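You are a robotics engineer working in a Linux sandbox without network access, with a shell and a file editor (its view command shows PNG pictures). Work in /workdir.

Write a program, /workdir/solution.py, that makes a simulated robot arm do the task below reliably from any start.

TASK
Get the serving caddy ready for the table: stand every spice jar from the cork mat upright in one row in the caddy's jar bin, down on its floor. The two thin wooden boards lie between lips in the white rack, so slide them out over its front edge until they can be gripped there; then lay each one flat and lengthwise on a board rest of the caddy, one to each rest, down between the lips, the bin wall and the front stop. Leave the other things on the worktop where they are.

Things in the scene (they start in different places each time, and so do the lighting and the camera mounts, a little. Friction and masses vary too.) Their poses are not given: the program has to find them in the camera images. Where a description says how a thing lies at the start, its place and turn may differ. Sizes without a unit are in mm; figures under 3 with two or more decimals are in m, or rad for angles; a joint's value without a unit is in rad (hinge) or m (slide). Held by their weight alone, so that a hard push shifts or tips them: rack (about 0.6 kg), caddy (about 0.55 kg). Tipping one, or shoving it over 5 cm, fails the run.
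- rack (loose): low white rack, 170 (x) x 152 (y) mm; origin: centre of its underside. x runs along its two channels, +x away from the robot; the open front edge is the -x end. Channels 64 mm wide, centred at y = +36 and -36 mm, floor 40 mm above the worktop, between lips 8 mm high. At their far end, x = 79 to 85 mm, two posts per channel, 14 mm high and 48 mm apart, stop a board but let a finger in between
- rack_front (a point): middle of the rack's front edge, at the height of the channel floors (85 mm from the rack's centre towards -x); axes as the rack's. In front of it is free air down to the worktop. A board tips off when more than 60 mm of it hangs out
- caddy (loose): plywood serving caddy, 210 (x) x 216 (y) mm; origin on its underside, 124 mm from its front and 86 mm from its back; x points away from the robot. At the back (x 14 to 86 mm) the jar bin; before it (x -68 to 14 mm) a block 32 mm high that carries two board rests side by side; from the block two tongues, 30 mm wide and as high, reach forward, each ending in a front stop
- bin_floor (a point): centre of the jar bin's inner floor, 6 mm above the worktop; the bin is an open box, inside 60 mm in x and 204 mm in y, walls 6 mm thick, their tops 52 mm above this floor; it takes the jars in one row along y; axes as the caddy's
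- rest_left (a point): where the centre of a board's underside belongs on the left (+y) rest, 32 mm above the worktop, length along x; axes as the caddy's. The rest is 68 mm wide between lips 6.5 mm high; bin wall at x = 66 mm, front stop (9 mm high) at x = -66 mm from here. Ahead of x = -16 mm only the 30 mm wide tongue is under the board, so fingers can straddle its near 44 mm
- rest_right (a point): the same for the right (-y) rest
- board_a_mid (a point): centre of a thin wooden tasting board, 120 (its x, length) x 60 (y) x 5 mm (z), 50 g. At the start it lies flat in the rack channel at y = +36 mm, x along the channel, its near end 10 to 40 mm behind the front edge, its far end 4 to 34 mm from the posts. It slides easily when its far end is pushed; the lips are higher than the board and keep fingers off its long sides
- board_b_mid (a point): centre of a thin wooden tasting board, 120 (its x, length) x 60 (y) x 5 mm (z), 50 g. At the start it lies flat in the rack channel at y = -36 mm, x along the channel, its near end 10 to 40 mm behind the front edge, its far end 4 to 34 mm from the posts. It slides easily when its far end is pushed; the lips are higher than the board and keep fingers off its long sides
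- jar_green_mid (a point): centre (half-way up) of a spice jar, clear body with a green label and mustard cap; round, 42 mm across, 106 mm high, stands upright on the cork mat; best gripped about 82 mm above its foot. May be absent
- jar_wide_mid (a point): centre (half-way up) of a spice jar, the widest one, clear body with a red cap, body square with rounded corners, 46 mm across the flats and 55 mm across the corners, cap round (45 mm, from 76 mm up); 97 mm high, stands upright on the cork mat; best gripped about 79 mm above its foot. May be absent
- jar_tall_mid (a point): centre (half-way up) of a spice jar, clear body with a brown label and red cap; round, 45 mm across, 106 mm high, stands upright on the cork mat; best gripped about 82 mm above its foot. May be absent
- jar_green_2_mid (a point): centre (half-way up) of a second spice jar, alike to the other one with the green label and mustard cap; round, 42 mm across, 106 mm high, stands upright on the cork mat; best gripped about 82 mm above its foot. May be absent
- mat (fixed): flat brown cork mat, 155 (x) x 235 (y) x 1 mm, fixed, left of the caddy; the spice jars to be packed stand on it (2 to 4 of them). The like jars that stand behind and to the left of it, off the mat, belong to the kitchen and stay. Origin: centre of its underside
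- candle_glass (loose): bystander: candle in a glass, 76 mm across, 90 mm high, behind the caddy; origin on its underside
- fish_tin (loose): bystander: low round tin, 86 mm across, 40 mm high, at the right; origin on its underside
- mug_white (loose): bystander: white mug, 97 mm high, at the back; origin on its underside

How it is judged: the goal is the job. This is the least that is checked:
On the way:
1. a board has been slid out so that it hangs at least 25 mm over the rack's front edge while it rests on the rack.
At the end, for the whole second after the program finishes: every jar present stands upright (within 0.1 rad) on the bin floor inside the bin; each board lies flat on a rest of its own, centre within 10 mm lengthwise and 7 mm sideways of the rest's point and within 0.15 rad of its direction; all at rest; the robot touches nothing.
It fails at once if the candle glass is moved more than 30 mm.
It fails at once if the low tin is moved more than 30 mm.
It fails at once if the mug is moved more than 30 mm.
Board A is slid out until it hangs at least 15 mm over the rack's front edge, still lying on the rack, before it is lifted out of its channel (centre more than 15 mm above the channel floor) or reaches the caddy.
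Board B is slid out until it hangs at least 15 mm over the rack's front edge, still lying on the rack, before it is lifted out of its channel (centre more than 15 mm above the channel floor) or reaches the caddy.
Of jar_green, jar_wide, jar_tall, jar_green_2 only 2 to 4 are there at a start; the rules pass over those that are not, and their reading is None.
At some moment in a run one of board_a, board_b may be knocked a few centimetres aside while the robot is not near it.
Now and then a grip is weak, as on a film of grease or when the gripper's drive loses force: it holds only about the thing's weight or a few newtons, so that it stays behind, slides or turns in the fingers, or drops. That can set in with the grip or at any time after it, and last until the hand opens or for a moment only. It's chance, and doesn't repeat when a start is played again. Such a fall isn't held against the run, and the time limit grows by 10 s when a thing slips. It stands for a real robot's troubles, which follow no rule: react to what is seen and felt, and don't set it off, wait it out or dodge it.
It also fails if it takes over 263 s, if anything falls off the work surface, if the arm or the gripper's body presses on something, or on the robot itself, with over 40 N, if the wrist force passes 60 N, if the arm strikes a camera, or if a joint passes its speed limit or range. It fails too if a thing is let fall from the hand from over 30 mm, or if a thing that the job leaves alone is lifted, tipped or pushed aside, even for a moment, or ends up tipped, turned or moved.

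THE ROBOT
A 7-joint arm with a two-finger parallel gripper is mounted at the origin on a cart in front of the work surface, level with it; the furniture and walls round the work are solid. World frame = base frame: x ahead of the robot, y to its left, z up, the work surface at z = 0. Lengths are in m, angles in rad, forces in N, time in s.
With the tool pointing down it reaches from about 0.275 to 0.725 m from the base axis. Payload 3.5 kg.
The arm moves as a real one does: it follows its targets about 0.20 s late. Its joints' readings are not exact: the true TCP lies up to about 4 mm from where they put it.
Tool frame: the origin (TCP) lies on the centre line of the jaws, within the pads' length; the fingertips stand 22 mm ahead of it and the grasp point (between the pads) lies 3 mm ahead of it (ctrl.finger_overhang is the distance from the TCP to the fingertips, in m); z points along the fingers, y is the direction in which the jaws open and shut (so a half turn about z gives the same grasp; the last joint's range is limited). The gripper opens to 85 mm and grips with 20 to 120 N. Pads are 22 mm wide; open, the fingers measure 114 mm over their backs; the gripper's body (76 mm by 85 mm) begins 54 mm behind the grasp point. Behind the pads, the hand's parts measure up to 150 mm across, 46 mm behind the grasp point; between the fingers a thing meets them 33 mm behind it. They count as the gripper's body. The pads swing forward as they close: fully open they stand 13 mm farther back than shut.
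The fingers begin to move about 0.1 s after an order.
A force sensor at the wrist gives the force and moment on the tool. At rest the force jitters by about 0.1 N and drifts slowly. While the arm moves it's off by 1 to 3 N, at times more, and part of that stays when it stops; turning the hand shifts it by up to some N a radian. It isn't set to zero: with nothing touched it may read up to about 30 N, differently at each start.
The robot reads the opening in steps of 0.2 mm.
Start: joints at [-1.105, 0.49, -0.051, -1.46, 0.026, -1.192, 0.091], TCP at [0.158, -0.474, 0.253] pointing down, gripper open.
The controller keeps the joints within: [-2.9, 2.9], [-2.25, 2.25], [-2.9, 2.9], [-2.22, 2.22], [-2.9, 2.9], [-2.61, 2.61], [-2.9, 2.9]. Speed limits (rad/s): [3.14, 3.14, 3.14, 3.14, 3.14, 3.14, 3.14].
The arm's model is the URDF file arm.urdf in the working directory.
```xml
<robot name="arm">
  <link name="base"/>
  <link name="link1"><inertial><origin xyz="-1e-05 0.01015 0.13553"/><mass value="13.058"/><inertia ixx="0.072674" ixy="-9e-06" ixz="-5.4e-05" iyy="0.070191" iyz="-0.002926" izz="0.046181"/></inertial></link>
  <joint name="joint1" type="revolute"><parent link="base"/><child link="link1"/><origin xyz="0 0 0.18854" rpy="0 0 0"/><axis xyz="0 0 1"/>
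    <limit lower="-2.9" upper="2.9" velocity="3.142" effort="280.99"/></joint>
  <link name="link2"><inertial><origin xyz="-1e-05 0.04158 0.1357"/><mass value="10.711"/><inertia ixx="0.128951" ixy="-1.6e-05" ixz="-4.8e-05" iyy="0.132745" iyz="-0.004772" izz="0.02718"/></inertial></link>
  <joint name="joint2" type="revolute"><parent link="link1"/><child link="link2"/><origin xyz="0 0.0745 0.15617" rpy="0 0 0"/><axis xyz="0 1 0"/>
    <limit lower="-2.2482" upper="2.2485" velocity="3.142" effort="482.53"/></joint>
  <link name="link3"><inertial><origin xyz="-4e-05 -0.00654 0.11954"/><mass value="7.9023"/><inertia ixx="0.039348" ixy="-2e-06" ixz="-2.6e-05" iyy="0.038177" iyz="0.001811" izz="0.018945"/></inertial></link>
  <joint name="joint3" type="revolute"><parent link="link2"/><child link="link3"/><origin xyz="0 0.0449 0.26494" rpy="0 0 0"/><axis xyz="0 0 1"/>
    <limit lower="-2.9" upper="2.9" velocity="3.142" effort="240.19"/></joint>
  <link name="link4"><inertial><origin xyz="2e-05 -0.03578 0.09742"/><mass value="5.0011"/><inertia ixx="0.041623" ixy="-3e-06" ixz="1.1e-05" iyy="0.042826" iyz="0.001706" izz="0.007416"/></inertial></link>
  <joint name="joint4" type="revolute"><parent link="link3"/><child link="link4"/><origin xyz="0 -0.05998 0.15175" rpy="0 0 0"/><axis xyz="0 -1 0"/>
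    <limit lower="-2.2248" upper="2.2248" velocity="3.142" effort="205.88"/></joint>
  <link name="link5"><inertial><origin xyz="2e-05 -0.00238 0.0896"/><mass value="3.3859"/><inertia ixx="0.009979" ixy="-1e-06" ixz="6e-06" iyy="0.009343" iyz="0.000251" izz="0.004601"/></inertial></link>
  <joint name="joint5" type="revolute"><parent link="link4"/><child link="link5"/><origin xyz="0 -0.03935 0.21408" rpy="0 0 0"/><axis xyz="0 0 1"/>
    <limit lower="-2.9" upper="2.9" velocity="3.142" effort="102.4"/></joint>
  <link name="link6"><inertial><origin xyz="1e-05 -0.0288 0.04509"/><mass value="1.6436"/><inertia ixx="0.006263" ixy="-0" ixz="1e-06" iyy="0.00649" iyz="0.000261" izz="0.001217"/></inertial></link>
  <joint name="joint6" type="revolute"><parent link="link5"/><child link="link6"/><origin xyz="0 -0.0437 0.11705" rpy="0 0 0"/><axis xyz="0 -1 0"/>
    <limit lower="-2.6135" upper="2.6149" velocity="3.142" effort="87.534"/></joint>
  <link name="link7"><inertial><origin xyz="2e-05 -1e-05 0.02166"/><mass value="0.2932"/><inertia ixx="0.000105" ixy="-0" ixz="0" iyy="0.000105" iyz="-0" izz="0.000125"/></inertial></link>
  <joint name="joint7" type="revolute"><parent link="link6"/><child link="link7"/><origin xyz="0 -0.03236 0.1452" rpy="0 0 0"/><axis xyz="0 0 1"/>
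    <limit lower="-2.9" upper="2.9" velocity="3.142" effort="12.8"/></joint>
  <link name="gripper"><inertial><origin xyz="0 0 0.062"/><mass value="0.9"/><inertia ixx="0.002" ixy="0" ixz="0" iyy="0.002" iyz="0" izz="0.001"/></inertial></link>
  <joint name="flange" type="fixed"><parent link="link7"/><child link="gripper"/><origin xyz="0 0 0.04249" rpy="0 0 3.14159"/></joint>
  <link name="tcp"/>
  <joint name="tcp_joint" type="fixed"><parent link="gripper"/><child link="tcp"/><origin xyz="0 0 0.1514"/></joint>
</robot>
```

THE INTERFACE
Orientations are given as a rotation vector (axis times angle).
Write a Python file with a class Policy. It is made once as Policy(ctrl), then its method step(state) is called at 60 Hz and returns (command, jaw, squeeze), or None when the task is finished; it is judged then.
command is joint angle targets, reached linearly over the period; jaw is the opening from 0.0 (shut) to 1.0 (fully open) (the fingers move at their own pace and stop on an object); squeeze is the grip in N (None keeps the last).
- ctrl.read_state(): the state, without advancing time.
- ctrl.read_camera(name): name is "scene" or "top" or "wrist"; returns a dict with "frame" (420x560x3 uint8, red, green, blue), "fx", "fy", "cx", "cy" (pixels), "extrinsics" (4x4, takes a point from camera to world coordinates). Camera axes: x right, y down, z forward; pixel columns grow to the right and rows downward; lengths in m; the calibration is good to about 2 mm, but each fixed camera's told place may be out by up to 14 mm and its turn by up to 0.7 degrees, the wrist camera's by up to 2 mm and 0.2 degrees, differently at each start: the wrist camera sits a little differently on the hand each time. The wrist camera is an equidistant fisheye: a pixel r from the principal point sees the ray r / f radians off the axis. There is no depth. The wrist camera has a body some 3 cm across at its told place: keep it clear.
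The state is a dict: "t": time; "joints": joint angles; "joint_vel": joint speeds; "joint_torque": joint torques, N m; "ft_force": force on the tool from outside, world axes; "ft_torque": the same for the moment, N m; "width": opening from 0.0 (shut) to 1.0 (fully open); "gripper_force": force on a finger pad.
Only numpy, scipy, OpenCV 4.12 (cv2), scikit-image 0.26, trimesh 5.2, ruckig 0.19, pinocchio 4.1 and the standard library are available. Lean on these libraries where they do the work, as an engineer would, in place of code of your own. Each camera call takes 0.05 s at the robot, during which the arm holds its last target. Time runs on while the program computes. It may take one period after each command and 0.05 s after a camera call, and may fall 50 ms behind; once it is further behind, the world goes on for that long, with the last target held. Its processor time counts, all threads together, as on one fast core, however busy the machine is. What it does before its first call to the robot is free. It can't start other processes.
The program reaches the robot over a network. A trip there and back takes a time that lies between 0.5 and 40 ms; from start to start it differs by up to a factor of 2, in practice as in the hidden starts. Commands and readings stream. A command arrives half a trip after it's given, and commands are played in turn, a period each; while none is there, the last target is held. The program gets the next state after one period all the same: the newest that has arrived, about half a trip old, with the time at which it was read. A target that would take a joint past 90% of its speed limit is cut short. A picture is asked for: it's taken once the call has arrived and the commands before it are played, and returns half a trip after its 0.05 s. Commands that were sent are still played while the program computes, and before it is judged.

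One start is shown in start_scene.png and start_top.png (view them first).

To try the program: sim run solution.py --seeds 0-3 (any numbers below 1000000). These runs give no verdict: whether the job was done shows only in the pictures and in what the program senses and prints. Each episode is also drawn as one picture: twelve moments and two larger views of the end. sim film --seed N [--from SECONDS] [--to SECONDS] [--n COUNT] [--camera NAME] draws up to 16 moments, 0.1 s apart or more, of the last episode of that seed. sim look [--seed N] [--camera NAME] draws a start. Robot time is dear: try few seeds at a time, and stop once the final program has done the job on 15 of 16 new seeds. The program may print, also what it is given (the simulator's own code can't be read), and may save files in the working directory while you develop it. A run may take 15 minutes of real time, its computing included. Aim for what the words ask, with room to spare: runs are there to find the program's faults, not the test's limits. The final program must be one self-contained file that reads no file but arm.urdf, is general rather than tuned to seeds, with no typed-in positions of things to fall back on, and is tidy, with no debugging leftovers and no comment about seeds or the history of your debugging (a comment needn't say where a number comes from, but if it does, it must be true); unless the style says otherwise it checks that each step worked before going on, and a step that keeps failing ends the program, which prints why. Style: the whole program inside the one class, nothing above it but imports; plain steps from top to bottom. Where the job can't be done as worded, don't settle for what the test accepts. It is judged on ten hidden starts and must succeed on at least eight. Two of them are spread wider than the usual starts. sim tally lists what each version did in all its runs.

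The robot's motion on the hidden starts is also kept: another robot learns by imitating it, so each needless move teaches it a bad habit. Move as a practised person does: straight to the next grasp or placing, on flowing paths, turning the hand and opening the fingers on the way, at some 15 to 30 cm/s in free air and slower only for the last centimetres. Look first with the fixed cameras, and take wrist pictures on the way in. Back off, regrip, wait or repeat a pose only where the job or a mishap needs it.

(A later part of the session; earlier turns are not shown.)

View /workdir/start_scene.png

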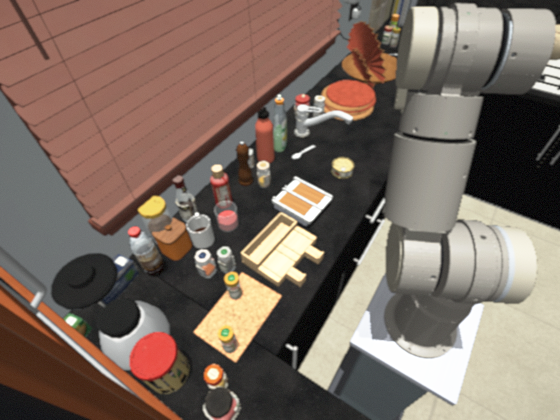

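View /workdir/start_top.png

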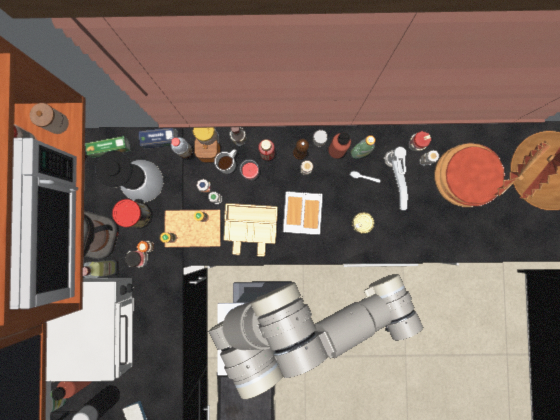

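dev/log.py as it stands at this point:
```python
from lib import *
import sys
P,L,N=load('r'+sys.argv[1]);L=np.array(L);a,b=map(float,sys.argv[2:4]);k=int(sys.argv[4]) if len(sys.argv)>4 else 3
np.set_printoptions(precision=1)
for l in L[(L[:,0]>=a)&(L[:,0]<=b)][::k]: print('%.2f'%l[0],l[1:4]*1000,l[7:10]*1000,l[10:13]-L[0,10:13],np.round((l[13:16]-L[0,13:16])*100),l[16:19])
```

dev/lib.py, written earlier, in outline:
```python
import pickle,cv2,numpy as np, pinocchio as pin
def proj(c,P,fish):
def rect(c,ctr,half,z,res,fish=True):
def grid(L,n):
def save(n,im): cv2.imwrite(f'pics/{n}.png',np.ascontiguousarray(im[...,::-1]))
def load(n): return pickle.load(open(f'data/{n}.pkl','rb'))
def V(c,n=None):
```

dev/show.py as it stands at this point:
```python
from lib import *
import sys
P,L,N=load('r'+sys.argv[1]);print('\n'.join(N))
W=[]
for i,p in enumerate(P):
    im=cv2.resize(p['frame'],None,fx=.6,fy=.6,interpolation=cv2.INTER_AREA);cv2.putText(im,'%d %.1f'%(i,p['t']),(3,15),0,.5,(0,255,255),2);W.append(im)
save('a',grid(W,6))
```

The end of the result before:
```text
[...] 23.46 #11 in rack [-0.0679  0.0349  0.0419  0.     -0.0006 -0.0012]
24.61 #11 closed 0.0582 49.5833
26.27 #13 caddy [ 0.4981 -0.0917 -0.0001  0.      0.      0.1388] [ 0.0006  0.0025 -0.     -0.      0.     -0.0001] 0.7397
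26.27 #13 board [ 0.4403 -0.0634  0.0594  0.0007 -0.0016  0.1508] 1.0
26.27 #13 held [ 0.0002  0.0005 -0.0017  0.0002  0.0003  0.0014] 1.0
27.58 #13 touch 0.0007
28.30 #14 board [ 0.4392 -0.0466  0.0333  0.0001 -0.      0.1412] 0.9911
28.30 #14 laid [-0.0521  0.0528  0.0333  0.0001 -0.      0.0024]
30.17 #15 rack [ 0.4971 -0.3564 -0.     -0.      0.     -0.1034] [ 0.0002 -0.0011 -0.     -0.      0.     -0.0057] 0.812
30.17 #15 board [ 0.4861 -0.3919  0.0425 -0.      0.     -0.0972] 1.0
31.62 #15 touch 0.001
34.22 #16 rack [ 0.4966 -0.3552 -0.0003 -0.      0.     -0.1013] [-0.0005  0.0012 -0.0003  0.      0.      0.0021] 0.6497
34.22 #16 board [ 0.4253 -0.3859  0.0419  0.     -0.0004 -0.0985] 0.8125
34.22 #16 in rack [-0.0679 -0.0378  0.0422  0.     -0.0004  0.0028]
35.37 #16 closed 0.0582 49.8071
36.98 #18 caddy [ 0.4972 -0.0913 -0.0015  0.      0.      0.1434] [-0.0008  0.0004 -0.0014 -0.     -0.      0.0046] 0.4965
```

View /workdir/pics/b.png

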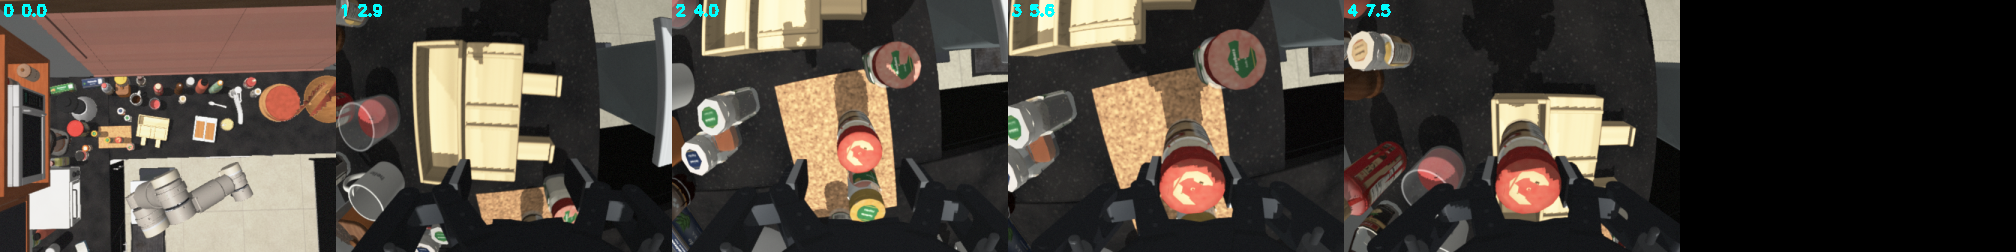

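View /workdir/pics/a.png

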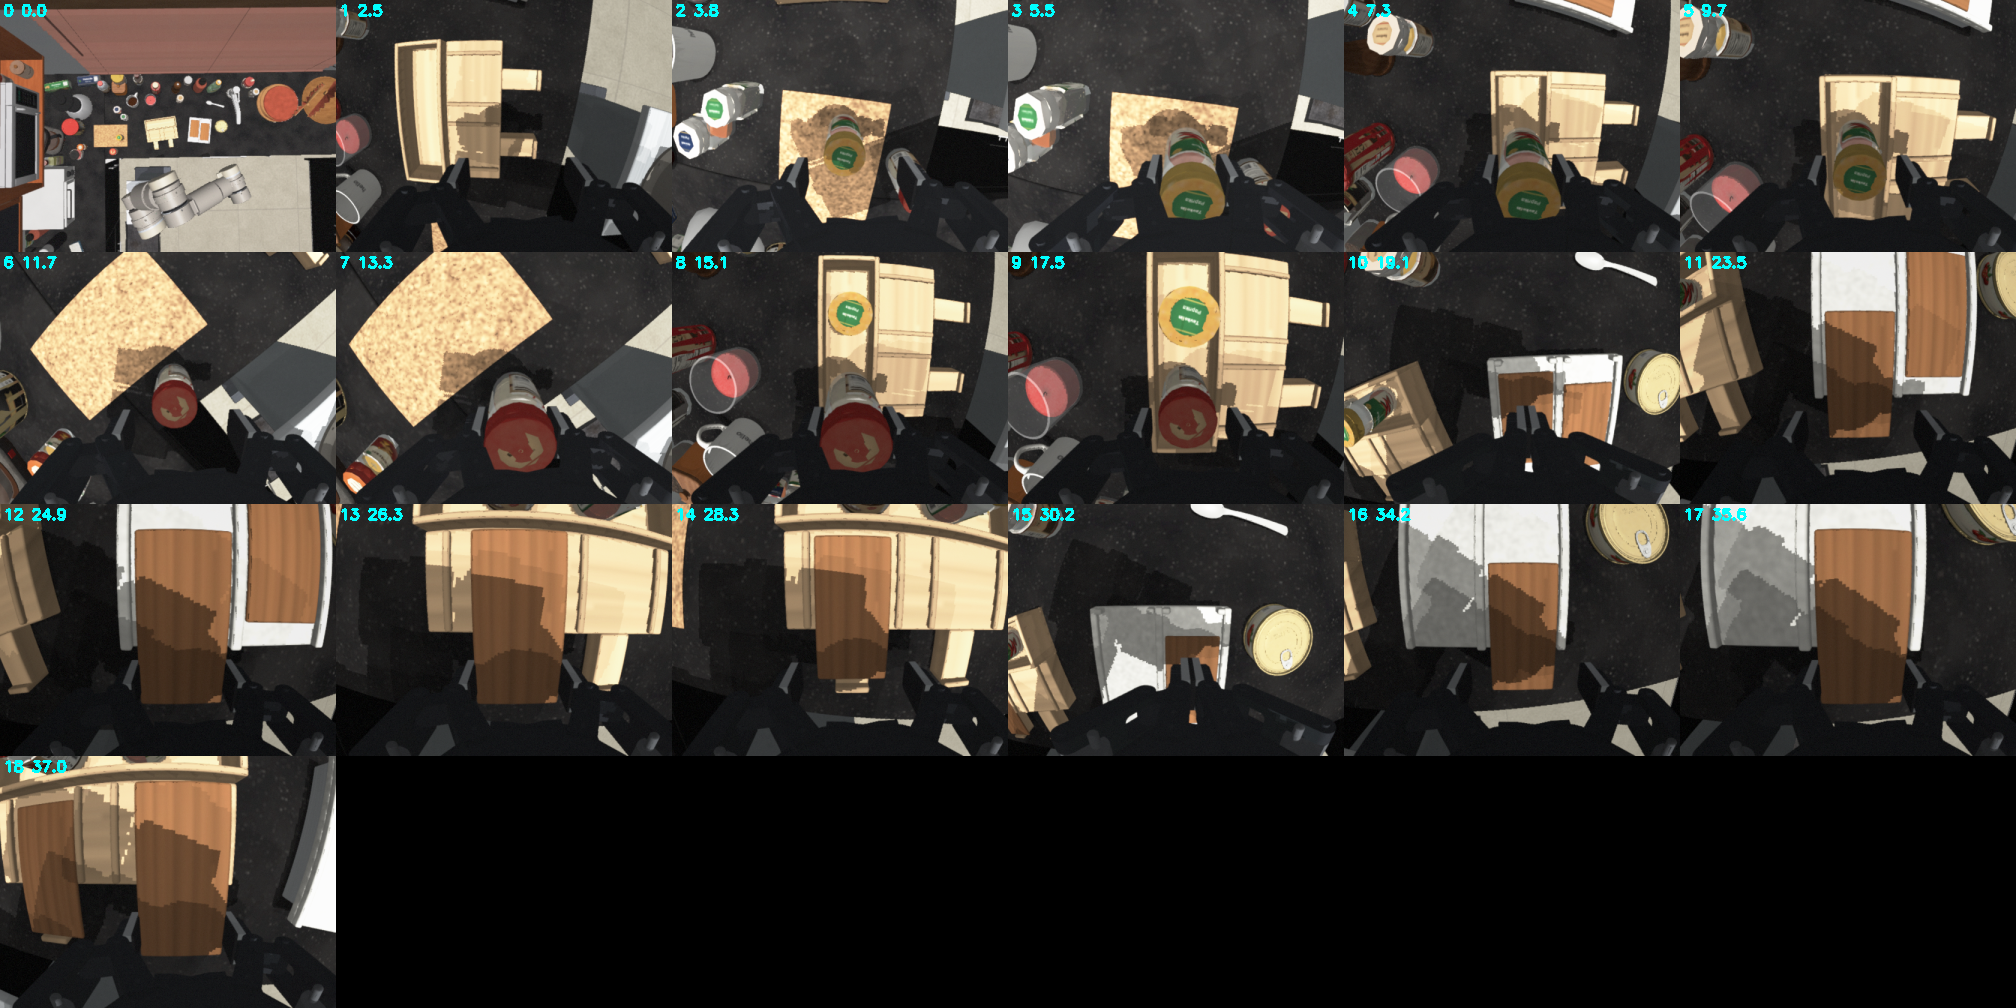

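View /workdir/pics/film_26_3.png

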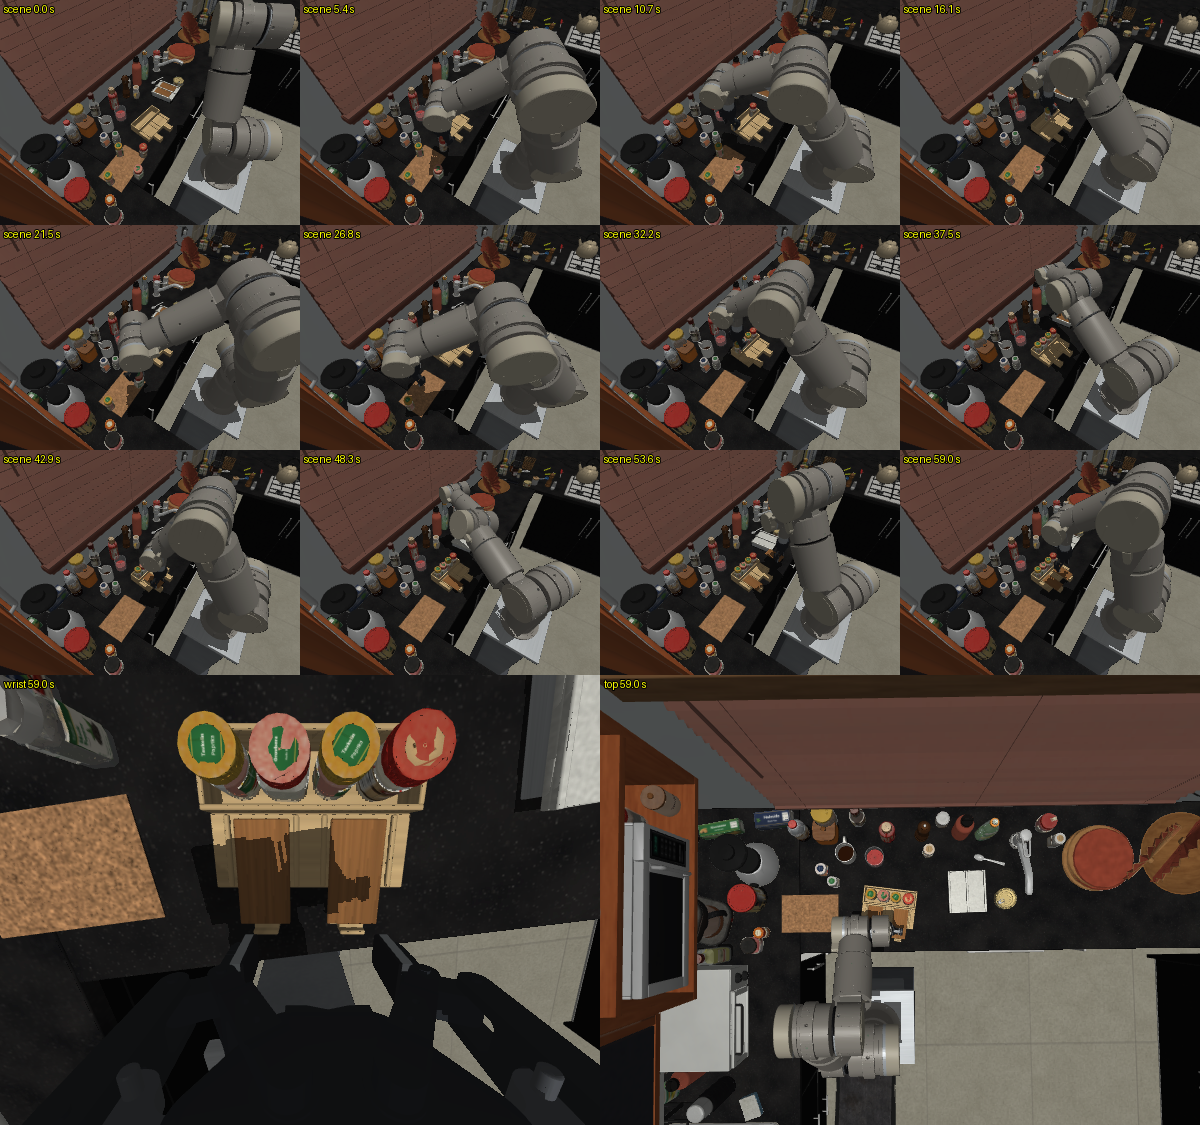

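```bash
cd /workdir; python dev/log.py 2 5.0 6.3 3; python - <<'E'
import sys;sys.path.insert(0,'dev')
from lib import *
# plot grip force, width and Fz for every run
rows=[]
for s in (2,3,4,5,6,7):
    P,L,N=load(f'r{s}');L=np.array(L);im=np.full((260,1900,3),255,'u1');x=L[:,0]*32
    for y,c in ((250-L[:,17]*2,(255,0,0)),(250-L[:,16]*2.5,(0,0,255)),(70-(L[:,12]-L[0,12])*6,(0,140,0))):
        cv2.polylines(im,[np.c_[x,y].astype('i4')],False,c)
    for t in range(0,60,5): cv2.putText(im,str(t),(t*32,12),0,.4,(0,0,0))
    rows.append(im)
save('b',np.vstack(rows))
E
python dev/show.py 4 | head -24;  python dev/show.py 7 | grep cap;python dev/show.py 5 | grep cap; python dev/show.py 4 >/dev/null
```

View /workdir/pics/b.png

View /workdir/pics/a.png

```text
5.00 [442.4 220.2  86. ] [442.9 220.4  87.2] [-0.1 -0.2 -0.5] [-15.   0.   1.] [56.1  0.   0. ]
5.05 [442.4 220.2  86. ] [442.8 220.3  86.9] [-0.2 -0.1 -0.1] [-16.  -1.   1.] [48.6  0.   0. ]
5.10 [442.4 220.2  86. ] [443.  220.3  87. ] [-0.8 -0.9 -0.1] [-20.  18.   1.] [43.4 40.7  0. ]
5.15 [442.4 220.2  86.1] [443.1 220.4  86.9] [-0.6  0.1  7.5] [ 2. 28.  1.] [43.4 41.4  0. ]
5.20 [442.4 220.2  86.9] [443.1 220.3  86.9] [-0.4  0.5  6.4] [ 5. 22. -1.] [43.4 41.3  0. ]
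5.25 [442.4 220.2  89.5] [443.1 220.4  86.9] [-0.6  0.5  7.8] [ 4. 29. -1.] [43.4 41.4  0. ]
5.30 [442.4 220.2  94.9] [443.  220.3  86.8] [-0.3  0.2  3.2] [-8.  7.  1.] [43.4 41.   0. ]
5.35 [442.4 220.2 103.4] [442.9 220.1  86.7] [ 1.5  0.6 -1. ] [-10. -15.   2.] [43.6 31.6  0. ]
5.40 [442.4 220.2 114.7] [441.1 219.2  87.3] [-0.4  0.9 -1.8] [-16.  -1.   1.] [44.   8.2  0. ]
5.45 [442.4 220.2 127.8] [439.4 218.2  90.3] [-1.  -0.8 -2.4] [-17.   2.   1.] [44.   5.9  0. ]
5.50 [442.4 220.2 141.6] [439.4 218.1  96.6] [-2.2 -0.5 -2.1] [-18.   1.   1.] [44.   5.1  0. ]
5.55 [442.4 220.2 155.4] [440.  218.6 105.5] [-1.3  0.3 -1.8] [-15.  -1.   2.] [43.1 42.8  0. ]
5.60 [442.4 220.2 169.2] [440.7 219.  116. ] [-0.5  1.9 -0.9] [-15.  -2.   1.] [43.1 42.8  0. ]
5.70 [442.4 220.2 182.3] [441.5 219.3 140.1] [ 0.6 -0.2 -1.1] [-16.   2.   2.] [43.1 42.8  0. ]
5.75 [442.5 219.9 193.6] [442.4 219.9 151.8] [ 1.3 -0.5  0.1] [-14.  -3.   0.] [43.1 42.8  0. ]
5.80 [442.9 218.7 202.1] [442.4 220.  161.6] [ 0.9  0.2 -1.5] [-13.  -3.   1.] [43.1 42.8  0. ]
5.85 [444.  215.5 207.4] [441.9 219.6 170.9] [-0.9 -1.4 -1.1] [-17.   2.   1.] [43.1 42.8  0. ]
5.90 [446.2 209.4 210. ] [441.8 219.4 180.5] [ 0.6 -1.9 -0.5] [-16.   2.  -1.] [43.1 42.8  0. ]
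5.95 [449.4 200.5 210.7] [442.2 219.1 189.3] [-1.   0.5 -1.2] [-7.  4.  1.] [43.1 42.8  0. ]
6.00 [453.4 189.2 210.7] [443.4 217.1 196.5] [-0.7  0.3 -0.4] [-6.  2.  0.] [43.1 42.8  0. ]
6.05 [457.9 176.5 210.6] [445.1 213.  201.7] [-1.8  1.6  1.4] [-4.  4.  1.] [43.1 42.8  0. ]
6.10 [462.5 163.5 210.4] [447.4 206.5 204.9] [-1.2  1.4 -0.9] [-3.  2.  1.] [43.1 42.8  0. ]
6.15 [467.1 150.4 210.3] [450.4 197.6 206.7] [-0.7  2.1 -1. ] [-8.  2. -0.] [43.1 42.8  0. ]
6.20 [471.8 137.3 210.2] [453.8 187.3 207.7] [ 0.2  1.3 -1.7] [-10.   4.   0.] [43.1 42.8  0. ]
6.25 [476.4 124.2 210. ] [457.7 176.1 208.3] [-0.8 -1.1 -0.3] [-11.   0.   1.] [43.1 42.8  0. ]
6.30 [481.  111.1 209.9] [461.9 164.1 208.7] [ 1.2 -0.1 -1.3] [-14.   2.   0.] [43.1 42.8  0. ]
0.00 #-1 pads [ 0.0002  0.0008 -0.0013  0.     -0.      0.    ] 0.9875
0.00 #0 survey [ 0.5342  0.0061 -0.      0.     -0.     -0.1432] [ 0.5426 -0.2112  0.     -0.     -0.     -0.1793] [{'kind': 'tall', 'pose': array([0.494, 0.192, 0.   , 0.   , 0.   , 0.   ])}, {'kind': 'green', 'pose': array([0.4  , 0.248, 0.   , 0.   , 0.   , 0.   ])}, {'kind': 'green', 'pose': array([0.492, 0.358, 0.   , 0.   , 0.   , 0.   ])}]
2.82 #1 caddy [ 0.5443  0.0013 -0.0008  0.     -0.     -0.121 ] [ 0.0101 -0.0048 -0.0008  0.     -0.      0.0222] 0.9395
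3.70 #2 cap tall [-0.001  -0.      0.1069  0.     -0.      0.    ] 0.9722
4.83 #2 closed 0.0434 40.1408
6.96 #4 caddy [ 0.5441  0.0009 -0.0006  0.     -0.     -0.1216] [-0.0003 -0.0004  0.0003  0.      0.     -0.0006] 0.8462
8.24 #4 touch 0.0048
8.91 #5 cap tall [ 0.0007 -0.0024  0.1068 -0.      0.      0.1216] 0.9783
10.64 #6 cap green [-0.0026 -0.0037  0.1071  0.      0.     -0.    ] 0.875
11.78 #6 closed 0.0401 40.5771
14.04 #8 caddy [ 0.5444  0.0008 -0.0004  0.     -0.     -0.12  ] [ 0.0003 -0.0002  0.0002 -0.      0.      0.0016] 1.0
16.39 #8 no touch
17.09 #9 nocap {'kind': 'green', 'pose': array([ 0.5942, -0.0037,  0.0056,  0.    , -0.    , -0.12  ])}
18.86 #10 cap green [-0.0027 -0.0016  0.1073  0.      0.      0.    ] 0.9861
19.99 #10 closed 0.0401 40.0542
22.28 #12 caddy [ 0.5449  0.0005 -0.0005  0.     -0.     -0.1206] [ 0.0005 -0.0003 -0.0001 -0.     -0.     -0.0006] 0.8519
23.93 #12 touch 0.0014
24.62 #13 cap green [ 0.0002 -0.0002  0.1067 -0.      0.      0.1206] 0.9524
26.15 #14 rack [ 0.557  -0.2152  0.0004  0.     -0.     -0.1578] [ 0.0043  0.0008  0.0004  0.     -0.      0.0215] 0.9483
26.15 #14 board [ 0.5739 -0.1817  0.043   0.     -0.     -0.1579] 1.0
27.73 #14 touch 0.0005
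30.48 #15 rack [ 0.5572 -0.2142 -0.0001  0.     -0.     -0.1556] [ 0.0002  0.001  -0.0004  0.      0.      0.0023] 0.6648
30.48 #15 board [ 0.4948 -0.1689  0.0423  0.     -0.0002 -0.1552] 1.0
30.48 #15 in rack [-0.0687  0.0351  0.0424  0.     -0.0002  0.0004]
3.83 #2 cap green [ 0.0052 -0.0089  0.1058 -0.      0.      0.    ] 0.5417
9.70 #5 cap green [-0.0003  0.0058  0.1064 -0.     -0.     -0.1398] 0.85
11.65 #6 cap tall [ 0.0039 -0.0024  0.1073  0.      0.     -0.    ] 0.9028
17.51 #9 cap tall [ 0.0025 -0.0063  0.1059 -0.     -0.     -0.1388] 0.4516
4.03 #2 cap tall [-0.001   0.0026  0.107   0.      0.      0.    ] 0.9306
9.88 #5 cap tall [ 0.0002  0.0002  0.1064  0.     -0.      0.1773] 0.9524
11.88 #6 cap green [-0.0022  0.0023  0.1073  0.      0.      0.    ] 1.0
17.98 #9 cap green [ 0.0005 -0.0002  0.1065  0.     -0.      0.1754] 0.95
19.68 #10 cap green [-0.0009 -0.0006  0.1076  0.      0.     -0.    ] 1.0
25.44 #13 cap green [ 0.0006  0.0007  0.1064  0.     -0.      0.1755] 0.9
```

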